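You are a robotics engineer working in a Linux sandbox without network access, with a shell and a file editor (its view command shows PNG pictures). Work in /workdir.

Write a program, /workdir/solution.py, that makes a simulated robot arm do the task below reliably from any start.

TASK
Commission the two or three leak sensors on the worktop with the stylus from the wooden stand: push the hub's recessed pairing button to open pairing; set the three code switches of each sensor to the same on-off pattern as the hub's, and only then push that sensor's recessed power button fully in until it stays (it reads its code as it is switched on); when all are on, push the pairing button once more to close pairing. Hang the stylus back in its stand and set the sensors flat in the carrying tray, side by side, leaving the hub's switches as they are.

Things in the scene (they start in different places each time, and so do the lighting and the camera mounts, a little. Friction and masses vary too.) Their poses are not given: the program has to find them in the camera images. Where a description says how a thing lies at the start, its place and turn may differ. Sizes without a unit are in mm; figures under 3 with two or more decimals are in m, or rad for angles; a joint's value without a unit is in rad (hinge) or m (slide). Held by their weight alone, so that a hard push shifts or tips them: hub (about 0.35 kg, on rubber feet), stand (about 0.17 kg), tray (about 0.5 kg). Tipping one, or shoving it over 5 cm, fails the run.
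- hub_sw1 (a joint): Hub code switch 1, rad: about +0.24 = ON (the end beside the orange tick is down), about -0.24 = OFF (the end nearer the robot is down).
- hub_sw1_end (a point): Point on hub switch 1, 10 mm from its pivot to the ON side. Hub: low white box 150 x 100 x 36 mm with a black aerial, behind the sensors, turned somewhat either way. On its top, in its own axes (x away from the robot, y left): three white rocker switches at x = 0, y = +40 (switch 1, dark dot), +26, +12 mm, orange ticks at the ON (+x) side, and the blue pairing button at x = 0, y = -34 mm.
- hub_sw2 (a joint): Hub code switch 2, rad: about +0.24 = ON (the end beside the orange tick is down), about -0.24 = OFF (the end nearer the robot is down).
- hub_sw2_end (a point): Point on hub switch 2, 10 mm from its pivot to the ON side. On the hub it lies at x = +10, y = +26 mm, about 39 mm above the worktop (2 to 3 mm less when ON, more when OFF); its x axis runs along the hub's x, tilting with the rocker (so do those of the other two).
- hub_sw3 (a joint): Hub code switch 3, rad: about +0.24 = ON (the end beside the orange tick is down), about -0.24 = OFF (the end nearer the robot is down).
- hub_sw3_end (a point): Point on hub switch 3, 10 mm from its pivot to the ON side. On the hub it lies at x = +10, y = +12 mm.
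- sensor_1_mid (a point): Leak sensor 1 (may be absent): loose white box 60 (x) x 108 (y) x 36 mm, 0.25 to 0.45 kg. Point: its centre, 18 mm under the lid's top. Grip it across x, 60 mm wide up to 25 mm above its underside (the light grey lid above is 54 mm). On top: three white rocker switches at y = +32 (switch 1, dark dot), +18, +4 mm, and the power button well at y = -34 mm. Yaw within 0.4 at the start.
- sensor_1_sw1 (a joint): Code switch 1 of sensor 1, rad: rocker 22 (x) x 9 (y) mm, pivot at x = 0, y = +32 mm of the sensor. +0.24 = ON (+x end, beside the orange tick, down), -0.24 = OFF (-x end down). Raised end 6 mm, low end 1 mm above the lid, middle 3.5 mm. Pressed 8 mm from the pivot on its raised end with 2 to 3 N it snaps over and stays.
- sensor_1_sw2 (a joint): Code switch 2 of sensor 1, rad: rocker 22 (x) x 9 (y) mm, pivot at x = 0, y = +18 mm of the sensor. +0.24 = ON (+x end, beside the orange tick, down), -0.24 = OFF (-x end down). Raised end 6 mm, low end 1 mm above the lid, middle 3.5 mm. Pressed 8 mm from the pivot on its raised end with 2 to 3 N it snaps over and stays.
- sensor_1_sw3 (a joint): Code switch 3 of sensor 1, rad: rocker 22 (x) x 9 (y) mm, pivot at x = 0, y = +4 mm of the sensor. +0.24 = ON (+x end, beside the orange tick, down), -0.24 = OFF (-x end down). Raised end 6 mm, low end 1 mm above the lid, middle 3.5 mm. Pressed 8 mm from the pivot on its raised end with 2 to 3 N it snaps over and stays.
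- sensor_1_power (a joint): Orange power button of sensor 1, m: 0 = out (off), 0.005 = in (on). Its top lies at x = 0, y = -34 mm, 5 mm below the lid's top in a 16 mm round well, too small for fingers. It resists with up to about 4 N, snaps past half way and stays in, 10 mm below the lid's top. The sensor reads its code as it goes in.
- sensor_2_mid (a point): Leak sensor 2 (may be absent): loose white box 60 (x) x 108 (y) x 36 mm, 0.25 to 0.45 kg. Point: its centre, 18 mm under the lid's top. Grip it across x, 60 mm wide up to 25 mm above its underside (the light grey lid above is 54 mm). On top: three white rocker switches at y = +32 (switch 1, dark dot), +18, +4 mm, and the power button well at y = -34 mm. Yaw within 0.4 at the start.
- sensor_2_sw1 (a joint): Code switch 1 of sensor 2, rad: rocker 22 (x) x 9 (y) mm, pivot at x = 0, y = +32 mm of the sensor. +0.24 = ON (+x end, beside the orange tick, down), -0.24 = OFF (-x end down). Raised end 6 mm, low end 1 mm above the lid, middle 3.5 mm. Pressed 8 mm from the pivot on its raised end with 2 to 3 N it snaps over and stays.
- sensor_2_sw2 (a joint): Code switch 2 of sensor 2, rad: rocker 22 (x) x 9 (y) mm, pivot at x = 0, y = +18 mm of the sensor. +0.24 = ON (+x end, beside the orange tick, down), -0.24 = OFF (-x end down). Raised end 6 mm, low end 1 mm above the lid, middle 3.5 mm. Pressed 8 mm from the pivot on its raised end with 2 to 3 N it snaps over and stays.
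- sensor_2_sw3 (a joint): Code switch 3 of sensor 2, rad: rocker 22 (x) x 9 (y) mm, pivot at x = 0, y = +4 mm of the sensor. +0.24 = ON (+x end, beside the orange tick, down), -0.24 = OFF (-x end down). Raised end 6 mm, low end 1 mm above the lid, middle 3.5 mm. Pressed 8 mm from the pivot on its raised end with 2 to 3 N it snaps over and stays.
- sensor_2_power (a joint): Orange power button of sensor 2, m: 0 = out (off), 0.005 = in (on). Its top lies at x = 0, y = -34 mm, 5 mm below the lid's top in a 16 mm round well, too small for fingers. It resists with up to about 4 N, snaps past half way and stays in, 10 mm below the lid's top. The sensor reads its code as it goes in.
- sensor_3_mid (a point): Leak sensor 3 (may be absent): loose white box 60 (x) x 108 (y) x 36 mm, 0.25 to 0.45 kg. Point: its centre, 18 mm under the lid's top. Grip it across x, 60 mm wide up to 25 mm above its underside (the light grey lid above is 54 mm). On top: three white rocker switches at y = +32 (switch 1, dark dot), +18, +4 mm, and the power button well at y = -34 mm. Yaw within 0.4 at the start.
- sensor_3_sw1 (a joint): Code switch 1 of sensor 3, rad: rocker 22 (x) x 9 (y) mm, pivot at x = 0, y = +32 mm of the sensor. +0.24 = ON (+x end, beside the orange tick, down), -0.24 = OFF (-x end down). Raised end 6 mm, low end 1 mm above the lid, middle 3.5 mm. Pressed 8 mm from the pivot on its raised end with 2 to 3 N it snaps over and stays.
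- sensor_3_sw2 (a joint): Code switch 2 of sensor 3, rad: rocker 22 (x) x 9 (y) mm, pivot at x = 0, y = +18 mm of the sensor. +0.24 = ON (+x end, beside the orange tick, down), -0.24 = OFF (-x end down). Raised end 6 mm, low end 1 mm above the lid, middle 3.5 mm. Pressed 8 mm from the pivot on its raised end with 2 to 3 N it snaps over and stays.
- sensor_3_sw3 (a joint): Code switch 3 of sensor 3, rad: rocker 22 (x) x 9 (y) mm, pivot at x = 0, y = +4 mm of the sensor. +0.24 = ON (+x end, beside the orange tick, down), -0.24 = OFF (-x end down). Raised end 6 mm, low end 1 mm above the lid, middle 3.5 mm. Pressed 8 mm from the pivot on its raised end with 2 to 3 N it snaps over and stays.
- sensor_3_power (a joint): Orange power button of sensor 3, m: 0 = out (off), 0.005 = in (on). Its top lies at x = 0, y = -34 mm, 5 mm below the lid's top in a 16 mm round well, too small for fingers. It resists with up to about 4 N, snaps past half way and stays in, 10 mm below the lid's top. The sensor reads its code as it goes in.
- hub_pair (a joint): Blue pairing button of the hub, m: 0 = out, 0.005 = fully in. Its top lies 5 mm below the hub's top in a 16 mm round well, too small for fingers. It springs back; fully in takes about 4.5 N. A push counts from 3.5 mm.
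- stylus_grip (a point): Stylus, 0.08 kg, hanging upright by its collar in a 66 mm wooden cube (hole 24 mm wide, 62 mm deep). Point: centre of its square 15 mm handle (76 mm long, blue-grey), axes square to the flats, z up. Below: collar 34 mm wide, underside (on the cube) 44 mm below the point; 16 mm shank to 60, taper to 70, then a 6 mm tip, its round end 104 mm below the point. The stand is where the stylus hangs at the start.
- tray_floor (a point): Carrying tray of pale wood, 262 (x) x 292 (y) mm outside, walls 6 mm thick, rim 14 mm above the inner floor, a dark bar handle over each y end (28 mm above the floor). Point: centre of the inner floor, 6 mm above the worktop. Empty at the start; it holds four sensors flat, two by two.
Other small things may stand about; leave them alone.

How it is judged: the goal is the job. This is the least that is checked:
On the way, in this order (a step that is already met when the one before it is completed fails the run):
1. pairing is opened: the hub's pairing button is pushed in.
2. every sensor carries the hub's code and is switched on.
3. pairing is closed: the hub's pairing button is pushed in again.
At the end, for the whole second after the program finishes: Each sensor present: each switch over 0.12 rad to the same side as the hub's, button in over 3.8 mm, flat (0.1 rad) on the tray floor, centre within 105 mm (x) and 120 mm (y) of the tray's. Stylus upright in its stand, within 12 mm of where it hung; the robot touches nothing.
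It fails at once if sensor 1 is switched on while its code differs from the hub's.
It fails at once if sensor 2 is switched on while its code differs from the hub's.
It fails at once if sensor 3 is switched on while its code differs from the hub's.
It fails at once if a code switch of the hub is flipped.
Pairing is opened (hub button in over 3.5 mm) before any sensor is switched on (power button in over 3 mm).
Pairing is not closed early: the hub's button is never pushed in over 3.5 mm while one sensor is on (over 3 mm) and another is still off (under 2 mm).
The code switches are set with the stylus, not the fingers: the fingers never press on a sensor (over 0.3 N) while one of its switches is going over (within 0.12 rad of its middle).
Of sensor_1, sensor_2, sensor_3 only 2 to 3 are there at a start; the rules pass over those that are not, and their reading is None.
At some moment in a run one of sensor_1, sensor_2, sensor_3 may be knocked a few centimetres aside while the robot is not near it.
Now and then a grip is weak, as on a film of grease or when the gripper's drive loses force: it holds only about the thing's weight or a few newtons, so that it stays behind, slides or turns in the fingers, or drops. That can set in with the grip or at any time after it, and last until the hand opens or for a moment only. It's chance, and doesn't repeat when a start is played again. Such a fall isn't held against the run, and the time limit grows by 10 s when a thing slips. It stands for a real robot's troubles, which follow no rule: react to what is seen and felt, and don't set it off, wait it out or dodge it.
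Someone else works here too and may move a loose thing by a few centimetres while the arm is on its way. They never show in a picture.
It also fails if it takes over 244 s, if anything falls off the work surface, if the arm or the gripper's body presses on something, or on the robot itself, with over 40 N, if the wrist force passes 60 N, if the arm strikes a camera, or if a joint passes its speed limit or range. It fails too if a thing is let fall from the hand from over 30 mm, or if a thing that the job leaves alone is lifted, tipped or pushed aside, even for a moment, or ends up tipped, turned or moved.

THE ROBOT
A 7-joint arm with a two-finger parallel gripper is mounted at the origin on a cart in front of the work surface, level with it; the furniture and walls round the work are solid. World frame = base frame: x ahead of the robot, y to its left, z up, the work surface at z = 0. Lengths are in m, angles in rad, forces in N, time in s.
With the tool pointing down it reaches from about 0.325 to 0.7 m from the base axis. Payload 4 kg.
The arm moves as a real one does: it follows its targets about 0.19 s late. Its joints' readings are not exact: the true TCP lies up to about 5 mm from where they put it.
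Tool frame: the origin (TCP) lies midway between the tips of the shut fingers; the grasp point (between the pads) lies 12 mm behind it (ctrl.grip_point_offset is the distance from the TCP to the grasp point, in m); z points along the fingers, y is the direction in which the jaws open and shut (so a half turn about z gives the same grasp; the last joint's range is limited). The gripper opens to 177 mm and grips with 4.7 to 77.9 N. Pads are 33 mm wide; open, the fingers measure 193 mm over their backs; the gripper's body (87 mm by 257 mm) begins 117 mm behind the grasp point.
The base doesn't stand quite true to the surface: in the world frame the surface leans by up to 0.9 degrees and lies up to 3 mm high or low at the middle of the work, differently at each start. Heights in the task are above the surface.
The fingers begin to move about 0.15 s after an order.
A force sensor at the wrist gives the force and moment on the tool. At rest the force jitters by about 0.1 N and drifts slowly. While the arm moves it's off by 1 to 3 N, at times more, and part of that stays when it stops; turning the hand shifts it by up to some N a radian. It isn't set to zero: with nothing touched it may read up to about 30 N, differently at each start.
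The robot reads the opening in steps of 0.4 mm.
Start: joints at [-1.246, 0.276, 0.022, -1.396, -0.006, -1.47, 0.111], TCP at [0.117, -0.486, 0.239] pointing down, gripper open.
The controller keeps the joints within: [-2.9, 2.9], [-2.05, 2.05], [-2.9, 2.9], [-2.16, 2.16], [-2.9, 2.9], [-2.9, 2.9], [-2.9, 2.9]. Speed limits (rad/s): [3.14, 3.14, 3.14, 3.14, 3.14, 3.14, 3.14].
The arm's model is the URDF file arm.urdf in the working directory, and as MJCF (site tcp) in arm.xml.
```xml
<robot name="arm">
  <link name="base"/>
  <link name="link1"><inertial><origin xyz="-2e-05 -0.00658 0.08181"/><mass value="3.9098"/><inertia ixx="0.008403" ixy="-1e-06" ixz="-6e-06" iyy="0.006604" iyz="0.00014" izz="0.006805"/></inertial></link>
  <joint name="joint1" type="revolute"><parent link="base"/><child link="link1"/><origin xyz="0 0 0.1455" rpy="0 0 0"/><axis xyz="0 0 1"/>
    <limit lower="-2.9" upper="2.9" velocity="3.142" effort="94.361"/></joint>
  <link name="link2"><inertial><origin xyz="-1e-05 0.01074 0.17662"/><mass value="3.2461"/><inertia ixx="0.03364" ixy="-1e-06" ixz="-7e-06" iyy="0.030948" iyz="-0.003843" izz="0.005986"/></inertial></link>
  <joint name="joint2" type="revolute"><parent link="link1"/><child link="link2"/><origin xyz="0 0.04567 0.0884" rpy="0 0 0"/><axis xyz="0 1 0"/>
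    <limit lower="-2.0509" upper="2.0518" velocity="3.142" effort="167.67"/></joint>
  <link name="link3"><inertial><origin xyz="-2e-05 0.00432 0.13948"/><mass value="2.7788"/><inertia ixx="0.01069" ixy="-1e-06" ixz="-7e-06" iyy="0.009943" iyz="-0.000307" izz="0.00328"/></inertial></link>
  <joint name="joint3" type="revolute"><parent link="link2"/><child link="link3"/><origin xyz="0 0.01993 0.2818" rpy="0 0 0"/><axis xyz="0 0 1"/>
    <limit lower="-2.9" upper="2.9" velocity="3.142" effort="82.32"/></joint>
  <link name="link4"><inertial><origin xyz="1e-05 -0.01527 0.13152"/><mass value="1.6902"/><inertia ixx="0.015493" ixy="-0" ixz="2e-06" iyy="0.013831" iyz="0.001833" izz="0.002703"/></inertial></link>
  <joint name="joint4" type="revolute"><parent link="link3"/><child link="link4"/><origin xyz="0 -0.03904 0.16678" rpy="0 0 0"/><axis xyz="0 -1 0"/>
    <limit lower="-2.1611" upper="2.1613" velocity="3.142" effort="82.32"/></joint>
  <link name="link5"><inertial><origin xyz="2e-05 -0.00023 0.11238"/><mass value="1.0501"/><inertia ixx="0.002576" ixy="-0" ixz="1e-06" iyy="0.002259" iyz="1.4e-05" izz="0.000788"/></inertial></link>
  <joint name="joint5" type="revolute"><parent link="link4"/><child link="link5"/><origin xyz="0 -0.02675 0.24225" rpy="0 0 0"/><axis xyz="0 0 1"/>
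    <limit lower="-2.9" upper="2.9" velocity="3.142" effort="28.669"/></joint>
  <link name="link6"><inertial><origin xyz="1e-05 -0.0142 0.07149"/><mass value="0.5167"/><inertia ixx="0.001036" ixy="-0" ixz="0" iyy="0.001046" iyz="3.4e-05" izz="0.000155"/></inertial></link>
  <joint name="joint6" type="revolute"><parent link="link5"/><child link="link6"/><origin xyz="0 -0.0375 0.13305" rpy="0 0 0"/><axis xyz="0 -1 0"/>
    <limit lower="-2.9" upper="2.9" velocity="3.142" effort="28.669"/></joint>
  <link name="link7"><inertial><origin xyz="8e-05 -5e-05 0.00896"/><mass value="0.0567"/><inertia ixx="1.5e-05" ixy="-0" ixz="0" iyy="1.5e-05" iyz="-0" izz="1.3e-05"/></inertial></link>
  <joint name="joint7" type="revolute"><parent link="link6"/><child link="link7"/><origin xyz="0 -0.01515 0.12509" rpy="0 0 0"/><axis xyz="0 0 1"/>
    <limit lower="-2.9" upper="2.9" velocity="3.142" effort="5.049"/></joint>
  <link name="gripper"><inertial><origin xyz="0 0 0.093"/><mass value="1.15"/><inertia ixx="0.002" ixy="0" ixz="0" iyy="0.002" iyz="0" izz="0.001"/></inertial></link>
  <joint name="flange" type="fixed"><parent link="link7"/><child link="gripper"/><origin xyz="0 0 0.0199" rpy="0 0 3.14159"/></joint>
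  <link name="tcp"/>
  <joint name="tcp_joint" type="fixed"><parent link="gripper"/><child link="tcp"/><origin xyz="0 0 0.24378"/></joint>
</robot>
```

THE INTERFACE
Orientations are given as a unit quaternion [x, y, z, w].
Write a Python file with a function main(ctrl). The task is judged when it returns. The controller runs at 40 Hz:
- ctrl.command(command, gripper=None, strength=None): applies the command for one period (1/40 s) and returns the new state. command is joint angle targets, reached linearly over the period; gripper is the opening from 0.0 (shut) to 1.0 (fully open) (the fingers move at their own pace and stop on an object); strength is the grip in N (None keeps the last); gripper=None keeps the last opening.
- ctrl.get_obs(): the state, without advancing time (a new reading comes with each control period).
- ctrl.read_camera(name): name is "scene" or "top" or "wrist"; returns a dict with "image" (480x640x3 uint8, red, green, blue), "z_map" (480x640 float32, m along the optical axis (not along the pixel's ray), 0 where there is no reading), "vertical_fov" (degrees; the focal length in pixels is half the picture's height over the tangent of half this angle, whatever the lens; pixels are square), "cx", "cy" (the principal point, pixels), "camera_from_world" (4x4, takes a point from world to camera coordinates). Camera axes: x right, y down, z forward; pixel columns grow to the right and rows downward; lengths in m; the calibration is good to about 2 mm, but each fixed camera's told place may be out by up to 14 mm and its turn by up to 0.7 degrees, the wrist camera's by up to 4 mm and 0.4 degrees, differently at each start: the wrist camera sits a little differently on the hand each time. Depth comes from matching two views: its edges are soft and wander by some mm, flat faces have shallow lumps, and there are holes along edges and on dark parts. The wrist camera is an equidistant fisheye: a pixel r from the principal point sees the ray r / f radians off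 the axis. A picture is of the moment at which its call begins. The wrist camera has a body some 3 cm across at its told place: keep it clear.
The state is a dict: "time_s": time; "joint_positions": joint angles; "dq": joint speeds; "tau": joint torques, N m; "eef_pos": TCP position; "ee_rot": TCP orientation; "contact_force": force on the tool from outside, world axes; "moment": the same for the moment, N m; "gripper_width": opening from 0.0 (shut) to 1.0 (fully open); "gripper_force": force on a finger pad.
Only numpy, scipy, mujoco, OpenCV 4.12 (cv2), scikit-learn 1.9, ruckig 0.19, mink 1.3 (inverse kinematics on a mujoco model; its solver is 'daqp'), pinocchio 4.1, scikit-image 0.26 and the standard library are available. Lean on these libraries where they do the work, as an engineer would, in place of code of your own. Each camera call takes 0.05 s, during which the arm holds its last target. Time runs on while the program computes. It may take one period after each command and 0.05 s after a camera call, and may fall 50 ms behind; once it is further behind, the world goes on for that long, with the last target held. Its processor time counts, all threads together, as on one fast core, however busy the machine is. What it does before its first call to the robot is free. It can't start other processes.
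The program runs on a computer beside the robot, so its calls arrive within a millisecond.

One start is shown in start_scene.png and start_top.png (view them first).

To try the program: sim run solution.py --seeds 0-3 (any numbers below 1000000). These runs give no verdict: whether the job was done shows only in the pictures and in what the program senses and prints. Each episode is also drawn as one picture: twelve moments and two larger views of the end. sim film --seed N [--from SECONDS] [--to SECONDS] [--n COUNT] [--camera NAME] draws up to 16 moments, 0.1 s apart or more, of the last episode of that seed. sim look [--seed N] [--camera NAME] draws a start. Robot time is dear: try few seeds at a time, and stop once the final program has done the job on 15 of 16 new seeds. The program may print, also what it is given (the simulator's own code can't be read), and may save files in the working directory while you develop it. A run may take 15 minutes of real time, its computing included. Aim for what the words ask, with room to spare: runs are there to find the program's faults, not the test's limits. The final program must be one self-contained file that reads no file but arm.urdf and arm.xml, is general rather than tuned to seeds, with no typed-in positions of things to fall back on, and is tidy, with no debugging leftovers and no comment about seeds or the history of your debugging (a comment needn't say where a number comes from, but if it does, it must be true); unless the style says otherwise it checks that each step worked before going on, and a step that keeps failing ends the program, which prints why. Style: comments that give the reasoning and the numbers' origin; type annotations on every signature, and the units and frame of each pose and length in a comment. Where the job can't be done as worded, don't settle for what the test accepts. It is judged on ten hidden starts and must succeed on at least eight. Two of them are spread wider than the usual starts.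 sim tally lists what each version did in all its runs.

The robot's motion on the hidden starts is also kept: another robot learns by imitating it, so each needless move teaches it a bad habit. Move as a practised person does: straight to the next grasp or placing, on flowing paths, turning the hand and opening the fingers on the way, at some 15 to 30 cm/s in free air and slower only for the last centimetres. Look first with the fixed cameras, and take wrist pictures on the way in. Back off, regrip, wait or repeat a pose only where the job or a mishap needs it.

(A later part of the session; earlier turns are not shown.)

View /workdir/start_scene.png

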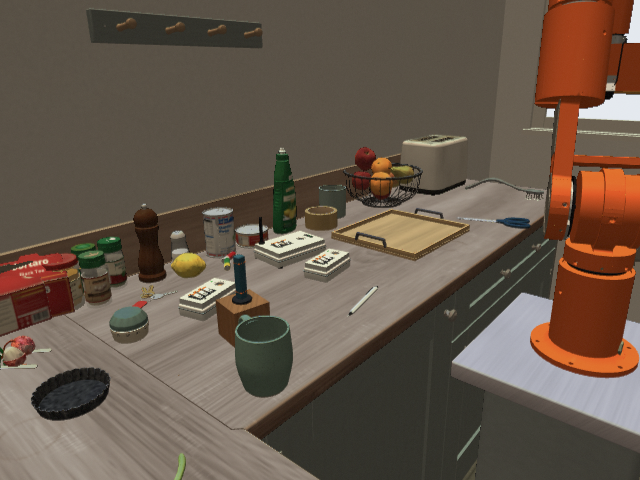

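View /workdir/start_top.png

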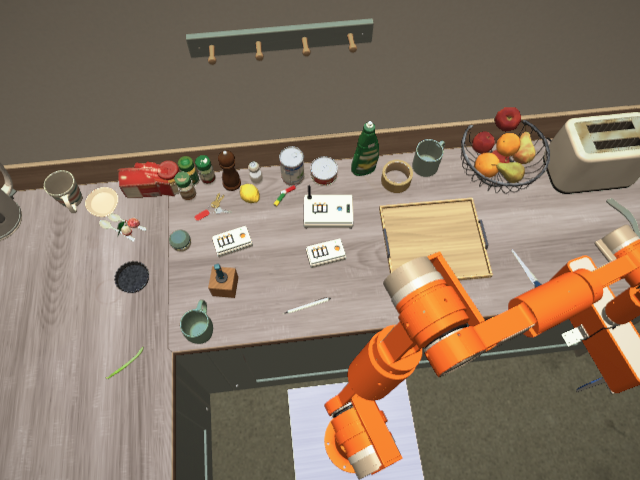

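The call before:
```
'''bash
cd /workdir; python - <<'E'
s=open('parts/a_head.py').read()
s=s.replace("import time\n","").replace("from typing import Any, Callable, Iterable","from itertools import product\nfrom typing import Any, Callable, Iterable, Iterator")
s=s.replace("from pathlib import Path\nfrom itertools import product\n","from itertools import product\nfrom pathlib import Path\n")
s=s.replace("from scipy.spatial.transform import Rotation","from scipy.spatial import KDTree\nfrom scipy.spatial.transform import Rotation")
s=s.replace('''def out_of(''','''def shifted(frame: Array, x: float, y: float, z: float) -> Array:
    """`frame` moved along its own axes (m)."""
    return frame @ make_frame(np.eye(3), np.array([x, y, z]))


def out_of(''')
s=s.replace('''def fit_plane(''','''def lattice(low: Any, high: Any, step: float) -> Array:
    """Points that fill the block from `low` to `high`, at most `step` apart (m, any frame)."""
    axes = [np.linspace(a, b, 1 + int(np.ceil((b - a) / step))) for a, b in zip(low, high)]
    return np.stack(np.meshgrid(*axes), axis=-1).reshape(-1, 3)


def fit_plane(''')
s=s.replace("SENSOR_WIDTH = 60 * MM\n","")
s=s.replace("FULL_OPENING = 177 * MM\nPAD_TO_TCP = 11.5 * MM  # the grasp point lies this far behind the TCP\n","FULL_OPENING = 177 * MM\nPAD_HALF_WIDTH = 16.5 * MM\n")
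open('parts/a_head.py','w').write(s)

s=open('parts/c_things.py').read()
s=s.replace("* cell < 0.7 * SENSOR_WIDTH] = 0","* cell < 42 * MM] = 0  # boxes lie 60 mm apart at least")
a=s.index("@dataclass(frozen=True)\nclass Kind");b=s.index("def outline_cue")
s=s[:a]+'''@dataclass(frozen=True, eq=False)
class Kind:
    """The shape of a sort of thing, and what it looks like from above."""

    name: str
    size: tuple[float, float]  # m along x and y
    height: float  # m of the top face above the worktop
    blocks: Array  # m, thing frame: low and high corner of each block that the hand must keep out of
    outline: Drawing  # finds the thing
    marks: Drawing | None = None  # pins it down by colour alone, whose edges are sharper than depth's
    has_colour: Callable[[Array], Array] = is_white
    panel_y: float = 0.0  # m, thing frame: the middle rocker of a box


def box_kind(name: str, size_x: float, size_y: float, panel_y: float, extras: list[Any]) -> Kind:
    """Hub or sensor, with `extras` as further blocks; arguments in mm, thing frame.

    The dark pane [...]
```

    def heights(self, without: Iterable[Thing]) -> Array:
        """Height map (m, world) of everything but `without`."""
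        tops = [out_of(frame, lattice((*low[:2], high[2]), high, 0.012))
                for frame, blocks in self._blocks(without) for low, high in blocks]
        points = np.vstack([self.clutter.data + self.offset, *tops])
        heights = np.full(self.SHAPE, self.offset[2], np.float32)
        np.maximum.at(heights, self._cells(points), points[:, 2].astype(np.float32))
        width = 2 * round(self.SPREAD / self.CELL) + 1
        return cv2.dilate(heights, cv2.getStructuringElement(cv2.MORPH_ELLIPSE, (width, width)))

    def shortfall(self, heights: Array, poses: Array, shape: Array) -> Array:
        """How much higher (m) each hand pose would have to be for `shape` (m, tool frame) to clear `heights`."""
        poses = np.atleast_2d(poses)
        rotations = Rotation.from_euler("ZYX", poses[:, 3:]).as_matrix() @ DOWN
        points = shape @ rotations.transpose(0, 2, 1) + poses[:, None, :3]
        return (heights[self._cells(points)] + self.HEADROOM - points[..., 2]).max(axis=1)


E
rm parts/g_job.py
cat > parts/g_hand.py <<'E'
# ---------------------------------------------------------------------------------------------------
# Skills: going somewhere by sight, gripping, and going down by feel
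# ---------------------------------------------------------------------------------------------------
LAST_LOOK = 0.2  # s before the targets of a journey come to rest
LOOKS = (2.4, 1.9, 1.4, 0.9, 0.5, LAST_LOOK)  # likewise, for all wrist pictures on the way in
CREEP = 0.014  # m/s; arm and contact yield about 4.5 N/mm, so the lag adds some 5 N to a force limit
SLIP = 3 * MM  # A load that seems to have moved by less is within the noise of its measurement.


@dataclass
class Stance:
    """One way of having the hand at a place."""

    key: Any  # the choices it stands for
    pose: Array  # hand pose
    opening: float  # m between the jaws


class Hand:
    """The arm, with what it holds and what it has seen."""

    def __init__(self, ctrl: Any) -> None:
        self.arm = Arm(ctrl)
        self.arm.watch = self._watch
        self.scene = Scene(self.arm.look_from_top())
        self.gripped: float | None = None  # m: width of what is between the jaws
        self.hold: Hold | None = None  # the stylus in the hand ...
        self.trusted: Hold | None = None  # ... and how it was taken, while it is fit to press with
        self.carried: Thing | None = None  # the sensor in the hand ...
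        self.load = np.eye(4)  # ... and its frame in the tool's
        self.dropped_at: Array | None = None  # m, world: the TCP when the jaws were found empty
        self.exit_height = 0.0  # m, world: the TCP rises to this before it moves sideways
        self.next_opening = FULL_OPENING  # m: the jaws go to this once the hand is under way

    def _watch(self) -> None:
        """Notice the jaws closing on nothing; a sensor held by its lid is only 6 mm narrower."""
        if self.gripped is not None and self.arm.width < self.gripped - 8 * MM:
            self.dropped_at = np.array(self.arm.state["eef_pos"])
            self._forget_load()
            raise Mishap("it has slipped out of the fingers")

    def _forget_load(self) -> None:
        """Note that the hand is empty."""
        self.gripped = self.hold = self.trusted = self.carried = None

    def look(self) -> View:
        """A wrist picture, in which whatever is in the hand is measured again."""
        view = self.arm.look()
        if self.hold is not None:
            now = find_hold(view)
            if now is not None and np.linalg.norm(now.tip - self.hold.tip) > SLIP:
                self.hold = now
            elif now is not None:
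                self.hold = Hold(0.8 * self.hold.tip + 0.2 * now.tip, self.hold.lean)
            if self.trusted is not None and (now is None or self.stylus_slip() > 8 * MM):
                self.trusted = None
                raise Mishap("the stylus has slipped in the fingers")
        if self.carried is not None:
            now, corners = find_load(view, self.load), lattice(*SENSOR.blocks[0], 1.0)
            if now is not None and np.abs(out_of(now, corners) - out_of(self.load, corners)).max() > SLIP:
                self.load = now
            self.carried.frame = view.tool @ self.load
        return view

    def stylus_slip(self) -> float:
        """How far (m) the tip has moved in the hand since the stylus was taken."""
        return float(np.linalg.norm(self.hold.tip - self.trusted.tip))

    def _load_points(self) -> Array:
        """Points (m, tool frame) on the underside of what is in the hand."""
        if self.hold is not None:
            return self.hold.outline()
        if self.carried is not None:
            low, high = SENSOR.blocks[0]
            return out_of(self.load, lattice(low, (*high[:2], low[2]), 0.012))
        return np.zeros((0, 3))

    def choose(self, stances: Iterable[Stance], without: Iterable[Thing] = (), kept: Any = None) -> Stance:
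        """The first of `stances` that is in reach with room to spare, or else the roomiest that fits at all.

        Room is 1 with 3 mm beside fingers and load and the full headroom under the body, and 0 with none.
        Half of it will do for the stance whose key is `kept`, so that noise does not change a choice.
        """
        without = [*without, self.carried]
        heights, load = self.scene.heights(without), self._load_points() if self.carried else np.zeros((0, 3))
        best, best_room = None, 0.0
        for stance in sorted(stances, key=lambda stance: stance.key != kept):
            near = out_of(tool_frame(stance.pose), np.vstack([finger_points(stance.opening, 0.012), load]))
            room = min(self.scene.gaps(near, without).min() / (3 * MM),
                       1 - self.scene.shortfall(heights, stance.pose, BODY)[0] / Scene.HEADROOM)
            if room > best_room and (stance.key == kept or self.arm.can_reach(raised(stance.pose, 0.04))):
                if room >= (0.5 if stance.key == kept else 1):
                    return stance
                best, best_room = stance, room
        if best is None:
            raise Mishap("there is no room for the hand")
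        return best

    def _routes(self, start: Array, goal: Array) -> Iterator[Stroke]:
        """Level strokes to choose from between two hand poses."""
        middle = (start[:3] + goal[:3]) / 2 * (1, 1, 0)
        radius = np.linalg.norm(middle)
        # A long path bends outwards, to keep its middle out of the arm's inner limit.
        bends = [max(min(np.linalg.norm(start[:2]), np.linalg.norm(goal[:2]), 0.48) - radius, 0.0)]
        if self.carried is not None:  # It may also pass in front of the hub, but not off the worktop.
            bends += [bend for bend in (-0.04, -0.08, -0.12) if radius + bend > 0.39]
        for bend in bends:
            yield Stroke((goal - start) * (1, 1, 0, 1, 1, 1), FREE_SPEED, middle / radius * bend)

    def travel(self, goal: Array) -> float:
        """Set off for the hand pose `goal` in one flowing arch over what lies between.

        Up, across and down are three strokes, each begun as early as the height map allows.
        Returns the time (s) until the stroke across begins.
        """
        arm, scene, start = self.arm, self.scene, self.arm.goal
        heights = scene.heights([self.carried])
        opening = arm.width if self.gripped else max(arm.opening, self.next_opening)
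        shape = np.vstack([BODY, finger_points(opening, 0.025), self._load_points()])
        rockers = out_of(scene.hub.frame, (0, HUB.panel_y, 0))[:2]
        routes = []
        for across in self._routes(start, goal):
            ages, path = across.ages(30)
            needed = start[2] + scene.shortfall(heights, start + path, shape)
            # A sensor that fell on the hub could flip its rockers, so missing them is worth a small detour.
            risky = np.linalg.norm((start + path)[:, :2] - rockers, axis=1).min() < 0.075
            routes.append((across.length + needed.max() + 0.15 * risky, across, ages, path, needed))
        _, across, ages, path, needed = min(routes, key=lambda route: route[0])
        from_start, to_goal = (np.linalg.norm((path - end) * POSE_SCALE, axis=1) for end in (path[0], path[-1]))
        if self.carried is not None:
            needed += np.minimum(np.minimum(from_start, to_goal) / 4, 10 * MM)  # room for it to slide a little
        needed = np.maximum(needed, goal[2] + np.minimum(to_goal, 12 * MM))  # The hand comes in from above.
        under_way = (from_start > 2 * MM) & (to_goal > 2 * MM)
        under_way[len(ages) // 2] = True
        # Rising a little more than needed leaves room to round both corners.
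        crest = max(needed[under_way].max() + 6 * MM, self.exit_height + 10 * MM, start[2])
        up = Stroke(np.r_[UP * (crest - start[2]), 0, 0, 0], FREE_SPEED)
        up_ages, climb = up.ages(20)
        high_enough = np.interp(np.maximum(needed, self.exit_height) - start[2], climb[:, 2], up_ages)
        set_off = max((high_enough - ages)[under_way].max(), 0.0)
        # Time allowing, a long way down is spread out, which rounds the arch.
        speed = float(np.clip(3 * (crest - goal[2]) / across.duration, 0.12, FREE_SPEED))
        down = Stroke(np.r_[UP * (goal[2] - crest), 0, 0, 0], speed)
        down_ages, fall = down.ages(20)
        too_low = np.interp(crest - needed, -fall[:, 2], down_ages)
        arm.add(up)
        arm.add(across, set_off)
        arm.add(down, max((set_off + ages - too_low)[under_way].max(), 0.7 * up.duration))
        return set_off

    def journey(self, target: Thing | None, aim: Callable[[View | None], Array | None]) -> None:
        """Go to the hand pose that `aim` gives, correcting it by wrist pictures on the way.

        `aim` is handed the last picture, which must show `target`, and None before that; it may answer
        that picture with None. Returns as the hand arrives, so that the next stroke follows without a stop.
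        """
        arm = self.arm
        set_off = self.travel(aim(None))
        # A load is checked on leaving: from the top of a short rise, but before a long one turns sideways,
        # since a stylus that has slid would then still be in its hole.
        arm.follow(arm.time_left - set_off - (LAG if set_off < 0.35 else -0.05))
        self.exit_height = 0.0
        if self.gripped is None:
            arm.opening = self.next_opening
        look_now, unseen = self.gripped is not None, 0
        for _ in range(3 * len(LOOKS)):
            if not look_now:
                arm.follow(next((moment for moment in LOOKS if moment < arm.time_left - 0.1), LAST_LOOK))
            look_now, last = False, arm.time_left < LAST_LOOK + 0.1
            view = self.look()
            seen = self._survey(view, target, last)
            pose = aim(view if last else None) if seen or not last else None
            if pose is None:
                unseen += 1
                if unseen == 2:
                    break
                arm.follow(-LAG)
                continue
            if self.gripped is None:
                arm.opening = self.next_opening
            error = distance(pose, arm.goal)
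            DEBUG(f"    {target and target.kind.name} t={arm.state['time_s']:.1f} left={arm.time_left:.2f} {(pose - arm.goal) * POSE_SCALE / MM}") if error > 4 * MM else None
            if last and error < 4 * MM:
                arm.go(pose, 0.15)
                return
            if error > (0.012 if arm.time_left < 0.35 else 0.07):  # too far to drift over at this height
                arm.brake()
                self.travel(pose)
            elif error > SLIP:
                arm.go(pose, 0.15)
        if target is not None and unseen:
            self.search(target)
        raise Mishap("what the hand was going to is not where it was")

    def _survey(self, view: View, target: Thing | None, last: bool) -> bool:
        """Update the things in a wrist picture; returns whether `target`, if there is one, is among them."""
        found = target is None or self.scene.see(view, target)
        for thing in self.scene.things:
            column, row = view.project(thing.frame, np.zeros((1, 3)))[0]
            in_view = 0 < column < 640 and 0 < row < 370  # The gripper's body fills the picture below that.
            # In the last picture there is time only for the neighbours, which the fingers might meet.
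            near = thing.kind is not TRAY and np.linalg.norm(thing.place[:2] - self.arm.goal[:2]) < 0.14
            if thing not in (target, self.carried) and in_view and (near or not last):
                if not last:
                    self.arm.tick()  # One thing takes about one period to find.
                self.scene.see(view, thing)
        return found

    def look_down_on(self, place: Array) -> Iterator[View]:
        """Wrist pictures of `place` (m, world) from well above, each from another side, for as long as asked."""
        lean = self.hold.lean if self.hold else 0.0
        for aside in ((0, 0.03), (0.06, 0.1), (-0.06, -0.04)):
            above = place[:2] + aside
            above *= np.clip(np.linalg.norm(above), 0.4, 0.64) / np.linalg.norm(above)  # well within reach
            set_off = self.travel(np.r_[above, 0.22 if self.hold else 0.17, -np.pi / 2, lean, 0])
            self.arm.follow(self.arm.time_left - set_off - LAG)
            if self.gripped is None:
                self.arm.opening = FULL_OPENING  # Wide open, the fingers hide least.
            self.arm.follow()
            self.exit_height = 0.0
            yield self.look()

    def search(self, thing: Thing) -> None:
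        """Find a thing again that has been moved or dropped."""
        for view in self.look_down_on(thing.place):
            self._survey(view, None, False)
            if self.scene.see(view, thing, 0.13, 0.8) or thing.kind is SENSOR and self.scene.see_loose(view, thing, 0.17):
                return
        raise GiveUp(f"the {thing.kind.name} cannot be found")

    def grip(self, width: float) -> None:
        """Shut the jaws on something `width` (m) wide. A grip that feels weak is taken again."""
        arm, opening = self.arm, self.arm.opening
        for _ in range(2):
            arm.opening = 0.0
            arm.follow(-1.0, until=lambda: arm.state["gripper_force"] > 2.0)
            arm.follow(-3 * PERIOD)
            stopped_at, force = arm.width, arm.state["gripper_force"]
            if abs(stopped_at - width) < 4 * MM and force > 0.7 * GRIP:
                self.gripped = stopped_at
                return
            self.let_go(opening)
        raise Mishap(f"the jaws stopped at {stopped_at / MM:.0f} mm with {force:.0f} N")

    def let_go(self, opening: float) -> None:
        """Open the jaws to `opening` (m), and return once the pads are off."""
        arm, clear = self.arm, min(self.arm.width + 4 * MM, opening - 2 * MM)
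        self._forget_load()
        arm.opening = self.next_opening = opening
        arm.follow(-1.0, until=lambda: arm.width > clear)

    def lower(self, pose: Array, speed: float) -> None:
        """Go down to a hand pose at `speed` (m/s), unless something is felt to be in the way."""
        arm, felt = self.arm, self.arm.feeler()
        self.exit_height = arm.goal[2]
        arm.go(pose, speed)
        if arm.follow(-0.05, until=lambda: np.linalg.norm(felt()) > 7.0):  # twice the error of a moving sensor
            arm.stop_on_contact()
            raise Mishap("the fingers met something on the way down")

    def touch_down(self, pose: Array, early: float, force: float) -> None:
        """Go down until an upward `force` (N) is felt about the hand pose `pose`, creeping from `early` (m) above."""
        arm, felt = self.arm, self.arm.feeler()

        def landed() -> bool:
            # Well above the expected height only a larger force counts, as the reading wanders in motion.
            return felt()[2] > force + (0 if arm.state["eef_pos"][2] < pose[2] + 2 * MM else 4)

        arm.go(raised(pose, min(early, arm.goal[2] - pose[2])), 0.1)
        arm.go(raised(pose, -8 * MM), CREEP, arm.time_left - 0.15)
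        touched = arm.follow(-LAG, until=landed)
        arm.stop_on_contact()
        if not touched:
            raise Mishap("nothing firm was felt at the end of the way down")


E
cat > parts/h_job.py <<'E'
# ---------------------------------------------------------------------------------------------------
# The job
# ---------------------------------------------------------------------------------------------------
TRIES = 6
# With its camera on the robot's right the hand hardly has to turn from its start, sees the rockers from
# the side, and leans towards the middle of the arm's reach. A heading in rad, world.
CAMERA_RIGHT = -np.pi / 2
# Leaning the hand by this much (rad) about the upright stylus lets the camera see past the collar.
STYLUS_LEAN = np.radians(20)
STYLUS_GRIP_HEIGHT = 26 * MM  # of the grasp point above the collar; the pads' lower corner stays 9 mm off it
STYLUS_OPENING = 50 * MM
POISE = 10 * MM  # tip above a lid before a press: 4 mm clear of the rockers
LEAVE = 22 * MM  # tip above a lid before it moves on: from here it no longer hides the rocker just pressed
ROCKER_ARM = 7.5 * MM  # of a press from the pivot, which leaves 3.5 mm to the rocker's end
ROCKER_HIGH, ROCKER_LOW = 3.5 * MM + 0.24 * ROCKER_ARM, 3.5 * MM - 0.24 * ROCKER_ARM  # its height there
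# Forces (N) that end a press. At creeping speed a rocker was measured to resist with up to 4 N before it
# snaps and a power button with up to 7 N; the pairing button is fully in at 4.5 N by the task.
ROCKER_FORCE, POWER_FORCE, PAIRING_FORCE = 5.0, 10.0, 7.0
# Two by two (m, tray frame), with 40 mm between neighbours for the fingers. The far row comes first, so
# that nothing is carried over what is already there.
SLOTS = [(0.05, -0.062), (0.05, 0.062), (-0.05, 0.062), (-0.05, -0.062)]


class Job:
    """The steps of the task, each with its check."""

    def __init__(self, ctrl: Any) -> None:
        self.hand = Hand(ctrl)
        self.arm, self.scene = self.hand.arm, self.hand.scene
        self.grasp_point = np.array([0.0, 0.0, -ctrl.grip_point_offset])  # m, tool frame
        self.handle_yaw: float | None = None  # rad, world: of a flat of the handle, once the robot has hung it
        self.stowed: list[Thing] = []

    def run(self) -> None:
        """Do the whole task."""
        scene = self.scene
        self.attempt("taking the stylus", self.ready_stylus)
        self.attempt("opening pairing", self.push_pairing_button)
        self.attempt("reading the hub's code", self.read_hub)
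        # Working from left to right, back to the hub, keeps the next sensor in the camera's sight.
        for sensor in sorted(scene.sensors, key=lambda sensor: -sensor.place[1]):
            self.attempt("commissioning a sensor", lambda: self.commission(sensor))
        self.attempt("closing pairing", self.push_pairing_button)
        self.attempt("hanging up the stylus", self.put_stylus_away)
        while len(self.stowed) < len(scene.sensors):
            self.attempt("putting a sensor in the tray", self.stow_next)
        self.arm.go(raised(self.arm.goal, 0.07), 0.2)
        self.arm.follow(-LAG)
        if any((sensor.code != scene.hub.code).any() for sensor in scene.sensors):
            raise GiveUp("a sensor in the tray no longer shows the hub's code")
        print(f"Done: {len(scene.sensors)} sensors carry the code {(scene.hub.code > 0).astype(int)} and lie in the tray.")

    def attempt(self, name: str, step: Callable[[], None]) -> None:
        """Run a step until it works. Each step begins by putting right what a mishap may have left."""
        for _ in range(TRIES):
            try:
                return step()
            except Mishap as mishap:
                self.arm.brake()
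                print(f"{self.arm.state['time_s']:.1f} s, {name}: {mishap}")
        raise GiveUp(f"{name} failed {TRIES} times")

    # -- Taking and hanging the stylus ----------------------------------------------------------------

    def ready_stylus(self) -> None:
        """See to it that the stylus is in the hand, gripped afresh if it has slipped."""
        hand = self.hand
        if hand.trusted is None or hand.stylus_slip() > SLIP:
            self.put_stylus_away()
            self.take_stylus()

    def put_stylus_away(self) -> None:
        """See to it that the stylus hangs in its stand, wherever it is now."""
        while not self.scene.stylus_in_stand:
            if self.hand.hold is None:
                self.pick_up_stylus()
            else:
                self.hang_stylus()

    def take_stylus(self) -> None:
        """Take the stylus from its stand."""
        hand, arm, stand = self.hand, self.arm, self.scene.stand
        drop = HANDLE_LENGTH - STYLUS_GRIP_HEIGHT + 0.025  # m: before it the fingertips are above the handle

        def aim(view: View | None) -> Array | None:
            collar = stand.place + UP * COLLAR_THICKNESS if view is None else find_hanging_stylus(view, stand)
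            if collar is None:
                return None
            # At the start the handle's flats are square to the stand's. Of the four ways to grip them, take
            # the one that stays about CAMERA_RIGHT but spares the last joint, whose limit is on that side.
            flat, wish = stand.yaw if self.handle_yaw is None else self.handle_yaw, CAMERA_RIGHT + 0.25
            heading = wish + (flat - wish + np.pi / 4) % (np.pi / 2) - np.pi / 4
            return raised(pose_with(self.grasp_point, collar + UP * STYLUS_GRIP_HEIGHT, heading, STYLUS_LEAN), drop)

        hand.next_opening = STYLUS_OPENING
        hand.journey(stand, aim)
        hand.lower(raised(arm.goal, -drop), 0.13)
        if len(self.scene.sensors) < 3:  # At the start the arm may have hidden one.
            arm.opening = 0.0
            self.scene.add_sensors(arm.look_from_top())
            arm.opening = STYLUS_OPENING
        hand.grip(HANDLE_WIDTH)
        hold = find_hold(arm.look())
        if hold is None:
            hand.let_go(STYLUS_OPENING)
            raise Mishap("the stylus is not seen between the pads")
        hand.hold = hand.trusted = Hold(hold.tip, STYLUS_LEAN)
        hand.exit_height = arm.goal[2] + COLLAR_TO_TIP + 6 * MM  # 12 mm more than the tip is deep in the hole
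        self.scene.stylus_in_stand = False

    def tip_pose(self, thing: Thing, spot: Any, heading: float) -> Array:
        """Hand pose with the stylus upright and the end of its tip at `spot` (m, thing frame)."""
        hold = self.hand.hold
        return pose_with(hold.tip, out_of(thing.frame, spot) + UP * TIP_RADIUS, heading, hold.lean)

    def tip_in(self, thing: Thing) -> Array:
        """Where the end of the tip is now (m, thing frame)."""
        return into(thing.frame, out_of(self.arm.tool, self.hand.hold.tip) - UP * TIP_RADIUS)

    def bring_tip(self, thing: Thing, spot: Callable[[bool], Any], depth: float) -> None:
        """Bring the tip to `spot` (m, thing frame), heading so that it can go on down to the height `depth` (m).

        `spot` is asked again after each picture, and told whether that was the last.
        """
        heading = float(np.clip(self.arm.goal[3], CAMERA_RIGHT - 0.45, CAMERA_RIGHT + 0.45))
        headings = heading + np.radians([0, -15, 15, -30, 30, -45, 45, -60, 60, 90])
        heading = self.hand.choose(Stance(each, self.tip_pose(thing, (*spot(False)[:2], depth), each), HANDLE_WIDTH)
                                   for each in headings).key
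        self.hand.journey(thing, lambda view: self.tip_pose(thing, spot(view is not None), heading))

    def hang_stylus(self) -> None:
        """Hang the stylus in its stand and let go."""
        hand, arm, stand = self.hand, self.arm, self.scene.stand
        seat = COLLAR_THICKNESS - COLLAR_TO_TIP  # m, stand frame: height of the tip when it hangs
        hand.trusted = None  # From here on a slip is only followed; there is nothing better to do than hang it.
        tip = self.tip_in(stand)
        if tip[2] > 0 or np.linalg.norm(tip[:2]) > 0.012:  # If it stayed behind, it is still in the hole.
            self.bring_tip(stand, lambda _: (0, 0, 0.015), seat)
        hand.exit_height = self.tip_pose(stand, (0, 0, 0.01), arm.goal[3])[2]
        hand.touch_down(self.tip_pose(stand, (0, 0, seat), arm.goal[3]), 2 * MM, 1.5)
        hand.look()
        if self.tip_in(stand)[2] > seat + 8 * MM:
            raise Mishap("the stylus did not go into the hole")
        hand.let_go(STYLUS_OPENING)
        hand.exit_height = stand.place[2] + COLLAR_THICKNESS + HANDLE_LENGTH + 0.01
        self.handle_yaw, hand.dropped_at = arm.goal[3], stand.place
        self.scene.stylus_in_stand = stylus_hangs(arm.look(), stand)
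        if not self.scene.stylus_in_stand:
            raise Mishap("the stylus is not seen hanging")

    def pick_up_stylus(self) -> None:
        """Find the stylus after it has left the fingers, and grip it unless it has stayed in the stand."""
        hand, arm, scene = self.hand, self.arm, self.scene
        lying = None
        for view in hand.look_down_on(hand.dropped_at):
            if scene.see(view, scene.stand) and stylus_hangs(view, scene.stand):
                scene.stylus_in_stand = True
                return
            if (lying := find_fallen_stylus(view)) is not None:
                break
        if lying is None:
            raise GiveUp("the stylus has fallen and cannot be found")
        hand.dropped_at, drop = lying[:3, 3], 0.04

        def stances() -> Iterator[Stance]:
            # Gripped aslant from the handle's end, it can be hung with the hand leaning as much. Where that
            # is barred it is gripped square, from either side, and laid down better first.
            for (turn, lean), opening, along in product(((0, 60), (0, 70), (0, 50), (0, 90), (180, 90)),
                                                        (40 * MM, 28 * MM), (32 * MM, 50 * MM, 22 * MM)):
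                rotation = tool_frame(np.radians([0, 0, 0, turn, lean - 90, 0]))[:3, :3]
                # The pads' lower corner goes 6 mm below the axis, which lies at least 7.5 mm above the worktop.
                height = PAD_HALF_WIDTH * np.cos(np.radians(lean)) - 6 * MM
                tool = lying @ make_frame(rotation, np.array([-along, 0, height]))
                yield Stance((turn, lean, opening, along), hand_pose(tool), opening)

        stance = hand.choose(stances())

        def aim(view: View | None) -> Array:
            nonlocal lying, stance
            if view is not None and (again := find_fallen_stylus(view)) is not None:
                lying = again
                stance = hand.choose(stances(), kept=stance.key)
            hand.next_opening = stance.opening
            return raised(stance.pose, drop)

        hand.journey(None, aim)
        hand.lower(stance.pose, 0.06)
        hand.grip(HANDLE_WIDTH)
        if stance.key[1] == 90:
            self.turn_stylus_round(lying)
            return
        hand.hold = find_hold(arm.look())
        if hand.hold is None:
            hand.let_go(stance.opening)
            raise Mishap("the stylus is not seen between the pads")

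    def turn_stylus_round(self, lying: Array) -> None:
        """Lay the stylus, gripped square where it lay (frame `lying`), in the empty tray with its tip to the right."""
        hand, tray, drop = self.hand, self.scene.tray, 0.04
        in_tool = np.linalg.inv(self.arm.tool) @ lying
        hand.hold = Hold(out_of(in_tool, (COLLAR_TO_TIP - TIP_RADIUS, 0, 0)), float(np.arctan2(*in_tool[::2, 0])))
        resting = make_frame(turned(CAMERA_RIGHT), np.array([0, -0.02, TRAY_FLOOR - TRAY_RIM + COLLAR_RADIUS]))

        def pose() -> Array:
            return hand_pose(tray.frame @ resting @ np.linalg.inv(in_tool))

        hand.travel(raised(pose(), drop))
        self.arm.follow(LAST_LOOK)
        hand.exit_height = self.arm.goal[2]
        try:
            hand.touch_down(pose(), 8 * MM, 1.5)
        finally:
            hand.let_go(STYLUS_OPENING)
            hand.dropped_at = out_of(tray.frame, resting[:3, 3])

    # -- Pressing -------------------------------------------------------------------------------------

    def press(self, box: Thing, spot: Any, top: float, bottom: float, force: float) -> None:
        """Push down at `spot` from height `top` to `bottom` (m, thing frame), until `force` (N) is felt."""
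        hand, heading = self.hand, self.arm.goal[3]
        hand.exit_height = self.tip_pose(box, (*spot[:2], LEAVE), heading)[2]
        try:
            hand.touch_down(self.tip_pose(box, (*spot[:2], bottom), heading), top - bottom + 2 * MM, force)
        finally:
            tool = self.arm.tool
            hand.look()  # The depth reached counts only with the stylus where it now is between the pads.
        short = into(box.frame, out_of(tool, hand.hold.tip))[2] - TIP_RADIUS - bottom
        DEBUG(f"  t={self.arm.state['time_s']:.1f} press {box.kind.name} {np.array(spot[:2]) / MM} short {short / MM:.1f}")
        if short > 2.5 * MM:
            raise Mishap(f"the tip stopped {short / MM:.0f} mm short on the {box.kind.name}")

    def push_pairing_button(self) -> None:
        """Push the hub's button fully in."""
        self.ready_stylus()
        self.bring_tip(self.scene.hub, lambda _: (0, BUTTON_Y, POISE), BUTTON_IN)
        self.press(self.scene.hub, (0, BUTTON_Y), BUTTON_OUT, BUTTON_IN, PAIRING_FORCE)

    def read_hub(self) -> None:
        """Make sure of the hub's code; normally the pictures taken in passing have shown it several times."""
        hub = self.scene.hub
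        if np.abs(hub.evidence).min() < 4 * MM:  # more than one reading can give
            self.hand.search(hub)
            raise Mishap("a rocker has not been seen clearly yet")

    def commission(self, sensor: Thing) -> None:
        """Set a sensor's rockers like the hub's, see that they are, and only then switch it on."""
        self.ready_stylus()
        wanted, pressed = self.scene.hub.code, None

        def spot(last: bool) -> tuple[float, float, float]:
            code = sensor.code
            if not last and pressed is not None and code[pressed] == 0:
                code[pressed] = wanted[pressed]  # The hand sets off in trust, and looks on the way.
            if not code.all():
                return 0.0, sensor.rocker_y(0), LEAVE  # From here the stylus hides none of them.
            wrong = np.flatnonzero(code != wanted)
            if len(wrong):
                return ROCKER_ARM * wanted[wrong[0]], sensor.rocker_y(wrong[0]), POISE
            return 0.0, BUTTON_Y, POISE

        for _ in range(3 + TRIES):
            self.bring_tip(sensor, spot, BUTTON_IN)
            place, pressed = spot(True), None
            if (sensor.code == wanted).all():
                self.press(sensor, place, BUTTON_OUT, BUTTON_IN, POWER_FORCE)
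                return
            if sensor.code.all():
                pressed = np.flatnonzero(sensor.code != wanted)[0]
                sensor.evidence[pressed] = 0.0
                try:
                    self.press(sensor, place, ROCKER_HIGH, ROCKER_LOW, ROCKER_FORCE)
                except Mishap:
                    sensor.evidence[:] = 0.0  # The tip may have strayed on to a neighbour.
                    raise
        raise GiveUp("a sensor's rockers cannot be set like the hub's")

    # -- Sensors into the tray ------------------------------------------------------------------------

    def stow_next(self) -> None:
        """Put the sensor that is in the hand, or else the one nearest the tray, into the tray."""
        hand, scene = self.hand, self.scene
        waiting = sorted((sensor for sensor in scene.sensors if sensor not in self.stowed),
                         key=lambda sensor: np.linalg.norm(sensor.place - scene.tray.place))
        if self.astray is not None:
            self.astray.frame[:2, 3] = (self.astray.place if hand.dropped_at is None else hand.dropped_at)[:2]
            hand.search(self.astray)
        sensor = hand.carried or self.astray or waiting[0]
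        try:
            if hand.carried is None and not self.lies_tidily(sensor):
                self.take_sensor(sensor)
            if hand.carried is not None:
                self.place_sensor(sensor, [other for other in waiting if other is not sensor])
        except Mishap:
            self.astray = None if hand.carried else sensor
            raise
        self.astray = None
        self.stowed.append(sensor)

    def lies_tidily(self, sensor: Thing) -> bool:
        """Whether a sensor lies flat on the tray's floor, square to its walls."""
        local = np.linalg.inv(self.scene.tray.frame) @ sensor.frame
        inside = (np.abs(local[:2, 3]) < (0.097, 0.088)).all()  # as far as the walls allow
        on_floor = abs(local[2, 3] - (TRAY_FLOOR + BOX_HEIGHT - TRAY_RIM)) < 5 * MM and local[2, 2] > np.cos(0.06)
        return bool(inside and on_floor and abs(local[0, 1]) < 0.12)

    def grasps(self, sensor: Thing) -> Iterator[Stance]:
        """Ways to take a sensor, the plainest first: across its width, in the middle, with the hand upright.

        Leaning keeps the gripper's body off the hanging stylus. The other choices are for a sensor that has
        been knocked against something; across its length is the last resort.
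        """
        choices = [(cost + abs(lean) / 10 + (lean < 0) / 2 + abs(shift) / 10 + (play < 16), turn, lean, shift, play)
                   for (turn, cost), lean, shift, play in product(
                       ((-90, 0), (90, 4), (0, 6)), (0, 10, 20, 30, -10, -20, -30), (0, -12, 12, -24, 24, -34, 34), (16, 9))
                   if turn != 0 or abs(shift) <= 12]
        # The pads reach to 9 mm above its underside, over pens and keys; less deep where it lies tilted.
        tilt = np.linalg.norm(sensor.frame[2, :2])
        for _, turn, lean, shift, play in sorted(choices):
            width = SENSOR.size[int(turn == 0)]
            rotation = tool_frame(np.radians([0, 0, 0, turn, lean, 0]))[:3, :3]
            height = (9 + 12 * tilt) * MM + PAD_HALF_WIDTH * abs(np.sin(np.radians(lean))) - BOX_HEIGHT
            tool = sensor.frame @ make_frame(rotation, turned(np.radians(turn)) @ (shift * MM, 0, height))
            yield Stance((width, turn, lean, shift, play), hand_pose(tool), width + play * MM)

    def take_sensor(self, sensor: Thing) -> None:
        """Grip a sensor where it lies."""
        hand, stance = self.hand, None

        def aim(_: View | None) -> Array:
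            nonlocal stance
            stance = hand.choose(self.grasps(sensor), [sensor], stance and stance.key)
            hand.next_opening = stance.opening
            return stance.pose + np.r_[sensor.frame[:3, 2] * 0.045, 0, 0, 0]  # fingertips 18 mm over the lid

        hand.dropped_at = None
        hand.journey(sensor, aim)
        hand.lower(stance.pose, 0.08)
        hand.grip(stance.key[0])
        hand.carried, hand.load = sensor, np.linalg.inv(self.arm.tool) @ sensor.frame
        hand.exit_height = self.arm.goal[2] + 0.012

    def placings(self) -> Iterator[Stance]:
        """Ways to set the carried sensor down: in its slot, or else as near to one as the others allow."""
        hand, tray = self.hand, self.scene.tray
        first = len(self.stowed) + 3 - len(self.scene.sensors)  # Two sensors go side by side in the near row.
        slots = SLOTS[first:] + SLOTS[:first]
        for (dx, dy), (x, y), turn in product(product((0, 0.015, -0.015, 0.03, -0.03), (0, 0.012, -0.012)), slots, (0, np.pi)):
            lid = make_frame(turned(turn), np.array([x + dx, y + dy, TRAY_FLOOR + BOX_HEIGHT - TRAY_RIM]))
            pose = hand_pose(tray.frame @ lid @ np.linalg.inv(hand.load))
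            yield Stance((dx, dy, x, y, turn), pose, hand.gripped + 10 * MM)

    def place_sensor(self, sensor: Thing, waiting: list[Thing]) -> None:
        """Carry the gripped sensor to the tray and set it down; meanwhile check on those `waiting`."""
        hand, arm, scene, stance = self.hand, self.arm, self.scene, None

        def aim(_: View | None) -> Array:
            nonlocal stance
            stance = hand.choose(self.placings(), kept=stance and stance.key)
            return raised(stance.pose, 0.025)

        hand.journey(scene.tray, aim)
        hand.exit_height = arm.goal[2]
        hand.touch_down(stance.pose, 2.5 * MM, 3.0)
        hand.look()
        above = into(scene.tray.frame, out_of(sensor.frame, lattice(*SENSOR.blocks[0], 1.0)))[:, 2].min() + TRAY_RIM - TRAY_FLOOR
        DEBUG(f"  t={arm.state['time_s']:.1f} placed {above / MM:.1f}")
        if above > 6 * MM:
            raise Mishap("the sensor met something above the tray's floor")
        hand.let_go(stance.opening)
        hand.exit_height = sensor.place[2] + 0.012
        if not (scene.see_loose(arm.look(), sensor, 0.07) and self.lies_tidily(sensor)):
            raise Mishap("the sensor is not seen lying flat in the tray")
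        if waiting:  # On the way back the gripper's body hides them from the wrist camera until late.
            scene.glance(arm.look_from_top(), [*waiting, scene.stand])


def main(ctrl: Any) -> None:
    """Do the job, or print why it could not be done."""
    try:
        Job(ctrl).run()
    except GiveUp as reason:
        print(f"Stopped: {reason}.")
E
sed -i 's/        self.stowed: list\[Thing\] = \[\]/&\n        self.astray: Thing | None = None  # a sensor that has to be looked for after a mishap/' parts/h_job.py
cat > build.sh <<'E'
cd /workdir; cat parts/*.py | grep -v '^ *DEBUG(' > solution.py; (cat parts/*.py; echo 'DEBUG=print'; cat dev/rec_tail.py) > rec.py; cp solution.py dev/S.py; cp arm.xml dev/
E
sh build.sh
cat > dev/t5.py <<'E'
import sys;sys.path.insert(0,'dev')
from rp import *
import time,collections
om=S.match;st=collections.defaultdict(list)
def m(v,f,d,*a,**k):
    r=om(v,f,d,*a,**k)
    for K in (HUB,SENSOR,STAND,TRAY):
        if d is K.outline: st[K.name,v.wrist].append((r.agreement,r.in_sight))
    return r
S.match=m
for f in sorted(glob.glob('data/start_*.pkl')):
    sc=Scene(level_top_view(pickle.load(open(f,'rb'))['top']));print(len(sc.sensors),sc.tray.place*1e3,round(sc.tray.yaw,2),sc.clutter.n)
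for run in ('r225945591','r225972393'):
    V=load(run);t0=time.time();sc=Scene(V[1][1]);print('scene',time.time()-t0)
    for t,v in V[2:]:
        for x in sc.things:
            c,r=v.project(x.frame,np.zeros((1,3)))[0]
            if x.kind is TRAY or (0<c<640 and 0<r<370 and t<33):
                t0=time.time();ok=sc.see(v,x)
                if ok and x.kind is TRAY: print(f'{t:.1f}',x.place*1e3,round(x.yaw,3),np.array(st['tray',True][-1]),round(time.time()-t0,3))
    t0=time.time();sc.heights([]);print(time.time()-t0)
for k,v in st.items():
    v=np.array(v);print(k,np.sort(v[v[:,1]>.3,0])[::max(1,len(v)//30)])
V=load('r225945591');load0=make_frame(np.diag([1.,-1,-1])@turned(np.pi/2),np.array([0,0,-.029]))
for t,v in V:
    if 36<t<52: t0=time.time();l=find_load(v,load0);print(round(t,1),None if l is None else (l[:3,3]*1e3,l[:3,2]),round(time.time()-t0,3))
E
python dev/t5.py
```

```text
3 [ 446.5  -351.95   20.  ] -0.0 79149
3 [ 494.8  -276.42   20.  ] -0.13 78440
2 [ 519.01 -291.57   20.  ] -0.01 81610
3 [ 488.24 -369.11   20.  ] -0.03 81840
3 [ 481.32 -334.5    20.  ] -0.01 80680
3 [ 436.79 -260.89   20.  ] 0.01 77205
3 [ 501.54 -323.24   20.  ] 0.01 79494
2 [ 482.96 -333.5    20.  ] 0.01 79417
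3 [ 498.62 -344.1    20.  ] 0.01 78127
3 [ 483.75 -311.26   20.  ] -0.15 77163
2 [ 545.66 -309.93   20.  ] 0.01 78408
3 [ 439.43 -304.33   20.  ] -0.05 81974
scene 0.4591503143310547
2.1 [ 449.78 -333.48   15.71] -0.014 [0.72 0.83] 0.031
3.2 [ 454.12 -330.22   14.84] -0.025 [0.75 0.45] 0.028
9.1 [ 453.11 -335.76   13.3 ] -0.027 [0.76 0.46] 0.029
10.3 [ 453.37 -335.48   13.06] -0.036 [0.77 0.39] 0.028
26.5 [ 450.53 -335.25   13.26] -0.035 [0.77 0.46] 0.029
27.7 [ 451.21 -335.35   13.05] -0.039 [0.75 0.4 ] 0.029
34.0 [ 462.32 -313.63   10.84] 0.093 [0.73 0.28] 0.027
36.9 [ 447.6  -332.72   13.51] -0.045 [0.76 0.25] 0.031
37.4 [ 449.9  -336.78   13.1 ] -0.031 [0.76 0.47] 0.03
40.7 [ 456.02 -318.53   11.57] 0.024 [0.75 0.3 ] 0.025
44.4 [ 447.52 -333.63   13.66] -0.039 [0.76 0.36] 0.029
44.9 [ 444.34 -325.93   13.14] 0.009 [0.7  0.27] 0.031
51.3 [ 447.21 -334.43   14.07] -0.029 [0.73 0.45] 0.029
51.8 [ 449.3  -332.29   13.94] -0.019 [0.8  0.27] 0.03
0.00562286376953125
scene 0.42380547523498535
2.2 [ 500.86 -326.61   24.73] 0.007 [0.78 0.58] 0.029
3.4 [ 515.14 -315.27   22.37] 0.131 [0.7  0.32] 0.028
28.2 [ 507.07 -326.18   22.84] 0.065 [0.78 0.35] 0.028
29.1 [ 506.73 -328.39   22.93] 0.039 [0.77 0.41] 0.029
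29.7 [ 503.52 -329.47   22.99] 0.037 [0.82 0.41] 0.029
29.8 [ 503.31 -330.2    23.09] 0.036 [0.82 0.42] 0.029
30.2 [ 503.13 -330.39   23.1 ] 0.036 [0.81 0.42] 0.029
30.6 [ 502.81 -330.13   23.13] 0.039 [0.82 0.39] 0.028
31.1 [ 503.53 -330.4    23.06] 0.037 [0.8  0.41] 0.026
32.0 [ 503.48 -330.8    23.07] 0.037 [0.83 0.43] 0.027
32.6 [ 503.45 -330.51   23.14] 0.037 [0.84 0.42] 0.027
32.8 [ 503.57 -330.46   23.49] 0.035 [0.84 0.46] 0.027
33.9 [ 503.41 -331.08   23.62] 0.03 [0.84 0.47] 0.027
35.0 [ 503.24 -330.71   22.64] 0.035 [0.83 0.42] 0.026
35.5 [ 505.4  -324.79   20.92] 0.054 [0.84 0.26] 0.024
43.0 [ 506.95 -327.35   23.38] 0.025 [0.82 0.47] 0.027
45.3 [ 501.02 -333.03   23.36] 0.032 [0.88 0.3 ] 0.03
45.8 [ 498.17 -334.86   23.34] 0.025 [0.85 0.48] 0.028
53.1 [ 502.23 -331.49   22.57] 0.023 [0.83 0.48] 0.028
53.6 [ 498.99 -290.05   22.97] 0.038 [0.72 0.33] 0.031
60.8 [ 503.6  -330.87   23.41] 0.031 [0.83 0.46] 0.028
61.3 [ 499.23 -291.85   23.95] 0.022 [0.71 0.34] 0.029
62.0 [ 499.19 -283.12   23.93] -0.007 [0.69 0.31] 0.029
62.6 [ 503.53 -336.23   23.87] 0.055 [0.81 0.3 ] 0.03
63.5 [ 509.23 -317.82   23.98] -0.069 [0.77 0.32] 0.031
0.005290508270263672
('hub', False) [0.56 0.59 0.6  0.6  0.61 0.64 0.65 0.65 0.65 0.66 0.67 0.67 0.68 0.7 ]
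('stand', False) [0.78 0.86 0.86 0.89 0.89 0.9  0.9  0.91 0.93 0.94 0.94 0.94 0.96 0.96]
('tray', False) [0.54 0.56 0.57 0.61 0.62 0.62 0.62 0.62 0.63 0.63 0.64 0.65 0.65 0.67]
('sensor', False) [0.2  0.23 0.24 0.59 0.62 0.62 0.63 0.64 0.64 0.65 0.66 0.67 0.67 0.67 0.68 0.68 0.68 0.69 0.69 0.7  0.71 0.71 0.71 0.71 0.72 0.72 0.73 0.73 0.73 0.74 0.74 0.74 0.74
 0.74 0.75 0.75 0.75 0.75 0.77 0.78 0.79 0.79]
('hub', True) [0.71 0.85 0.85 0.85 0.85 0.85 0.86 0.86 0.86 0.86 0.86 0.86 0.87 0.87 0.87 0.87 0.87 0.87 0.87 0.87 0.87 0.87 0.87 0.88 0.89 0.89 0.89 0.89 0.9  0.91 0.92 0.92 0.94
 0.95 0.96]
('tray', True) [0.69 0.72 0.75 0.76 0.77 0.78 0.81 0.82 0.83 0.84 0.85]
('sensor', True) [-0.    0.11  0.38  0.75  0.81  0.82  0.83  0.83  0.84  0.85  0.85  0.86  0.87  0.87  0.87  0.87  0.88  0.89  0.89  0.89  0.9   0.9   0.9   0.9   0.91  0.91  0.91  0.92
  0.92  0.92  0.93  0.93  0.96]
('stand', True) [0.53 0.8  0.84 0.87 0.93 0.94 0.95 0.95 0.96 0.96 0.96 0.96 0.96 0.96 0.96 0.97 0.97 0.97 0.97 0.98 0.98 0.99 0.99 0.99 0.99 1.   1.   1.   1.   1.   1.   1.  ]
36.9 (array([  0.26,   0.19, -28.67]), array([ 0.02,  0.03, -1.  ])) 0.021
37.4 (array([  0.32,   0.15, -28.62]), array([ 0.02,  0.02, -1.  ])) 0.02
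40.7 None 0.001
41.2 None 0.001
44.4 (array([ -0.89,  -0.11, -22.22]), array([ 0.01,  0.  , -1.  ])) 0.021
44.9 (array([ -0.88,  -0.16, -22.24]), array([ 0.01,  0.01, -1.  ])) 0.021
47.7 None 0.001
48.2 None 0.001
51.3 (array([ -0.43,  -0.15, -28.51]), array([ 0.03,  0.01, -1.  ])) 0.021
51.8 (array([ -0.43,   0.01, -28.57]), array([ 0.03,  0.01, -1.  ])) 0.022
```

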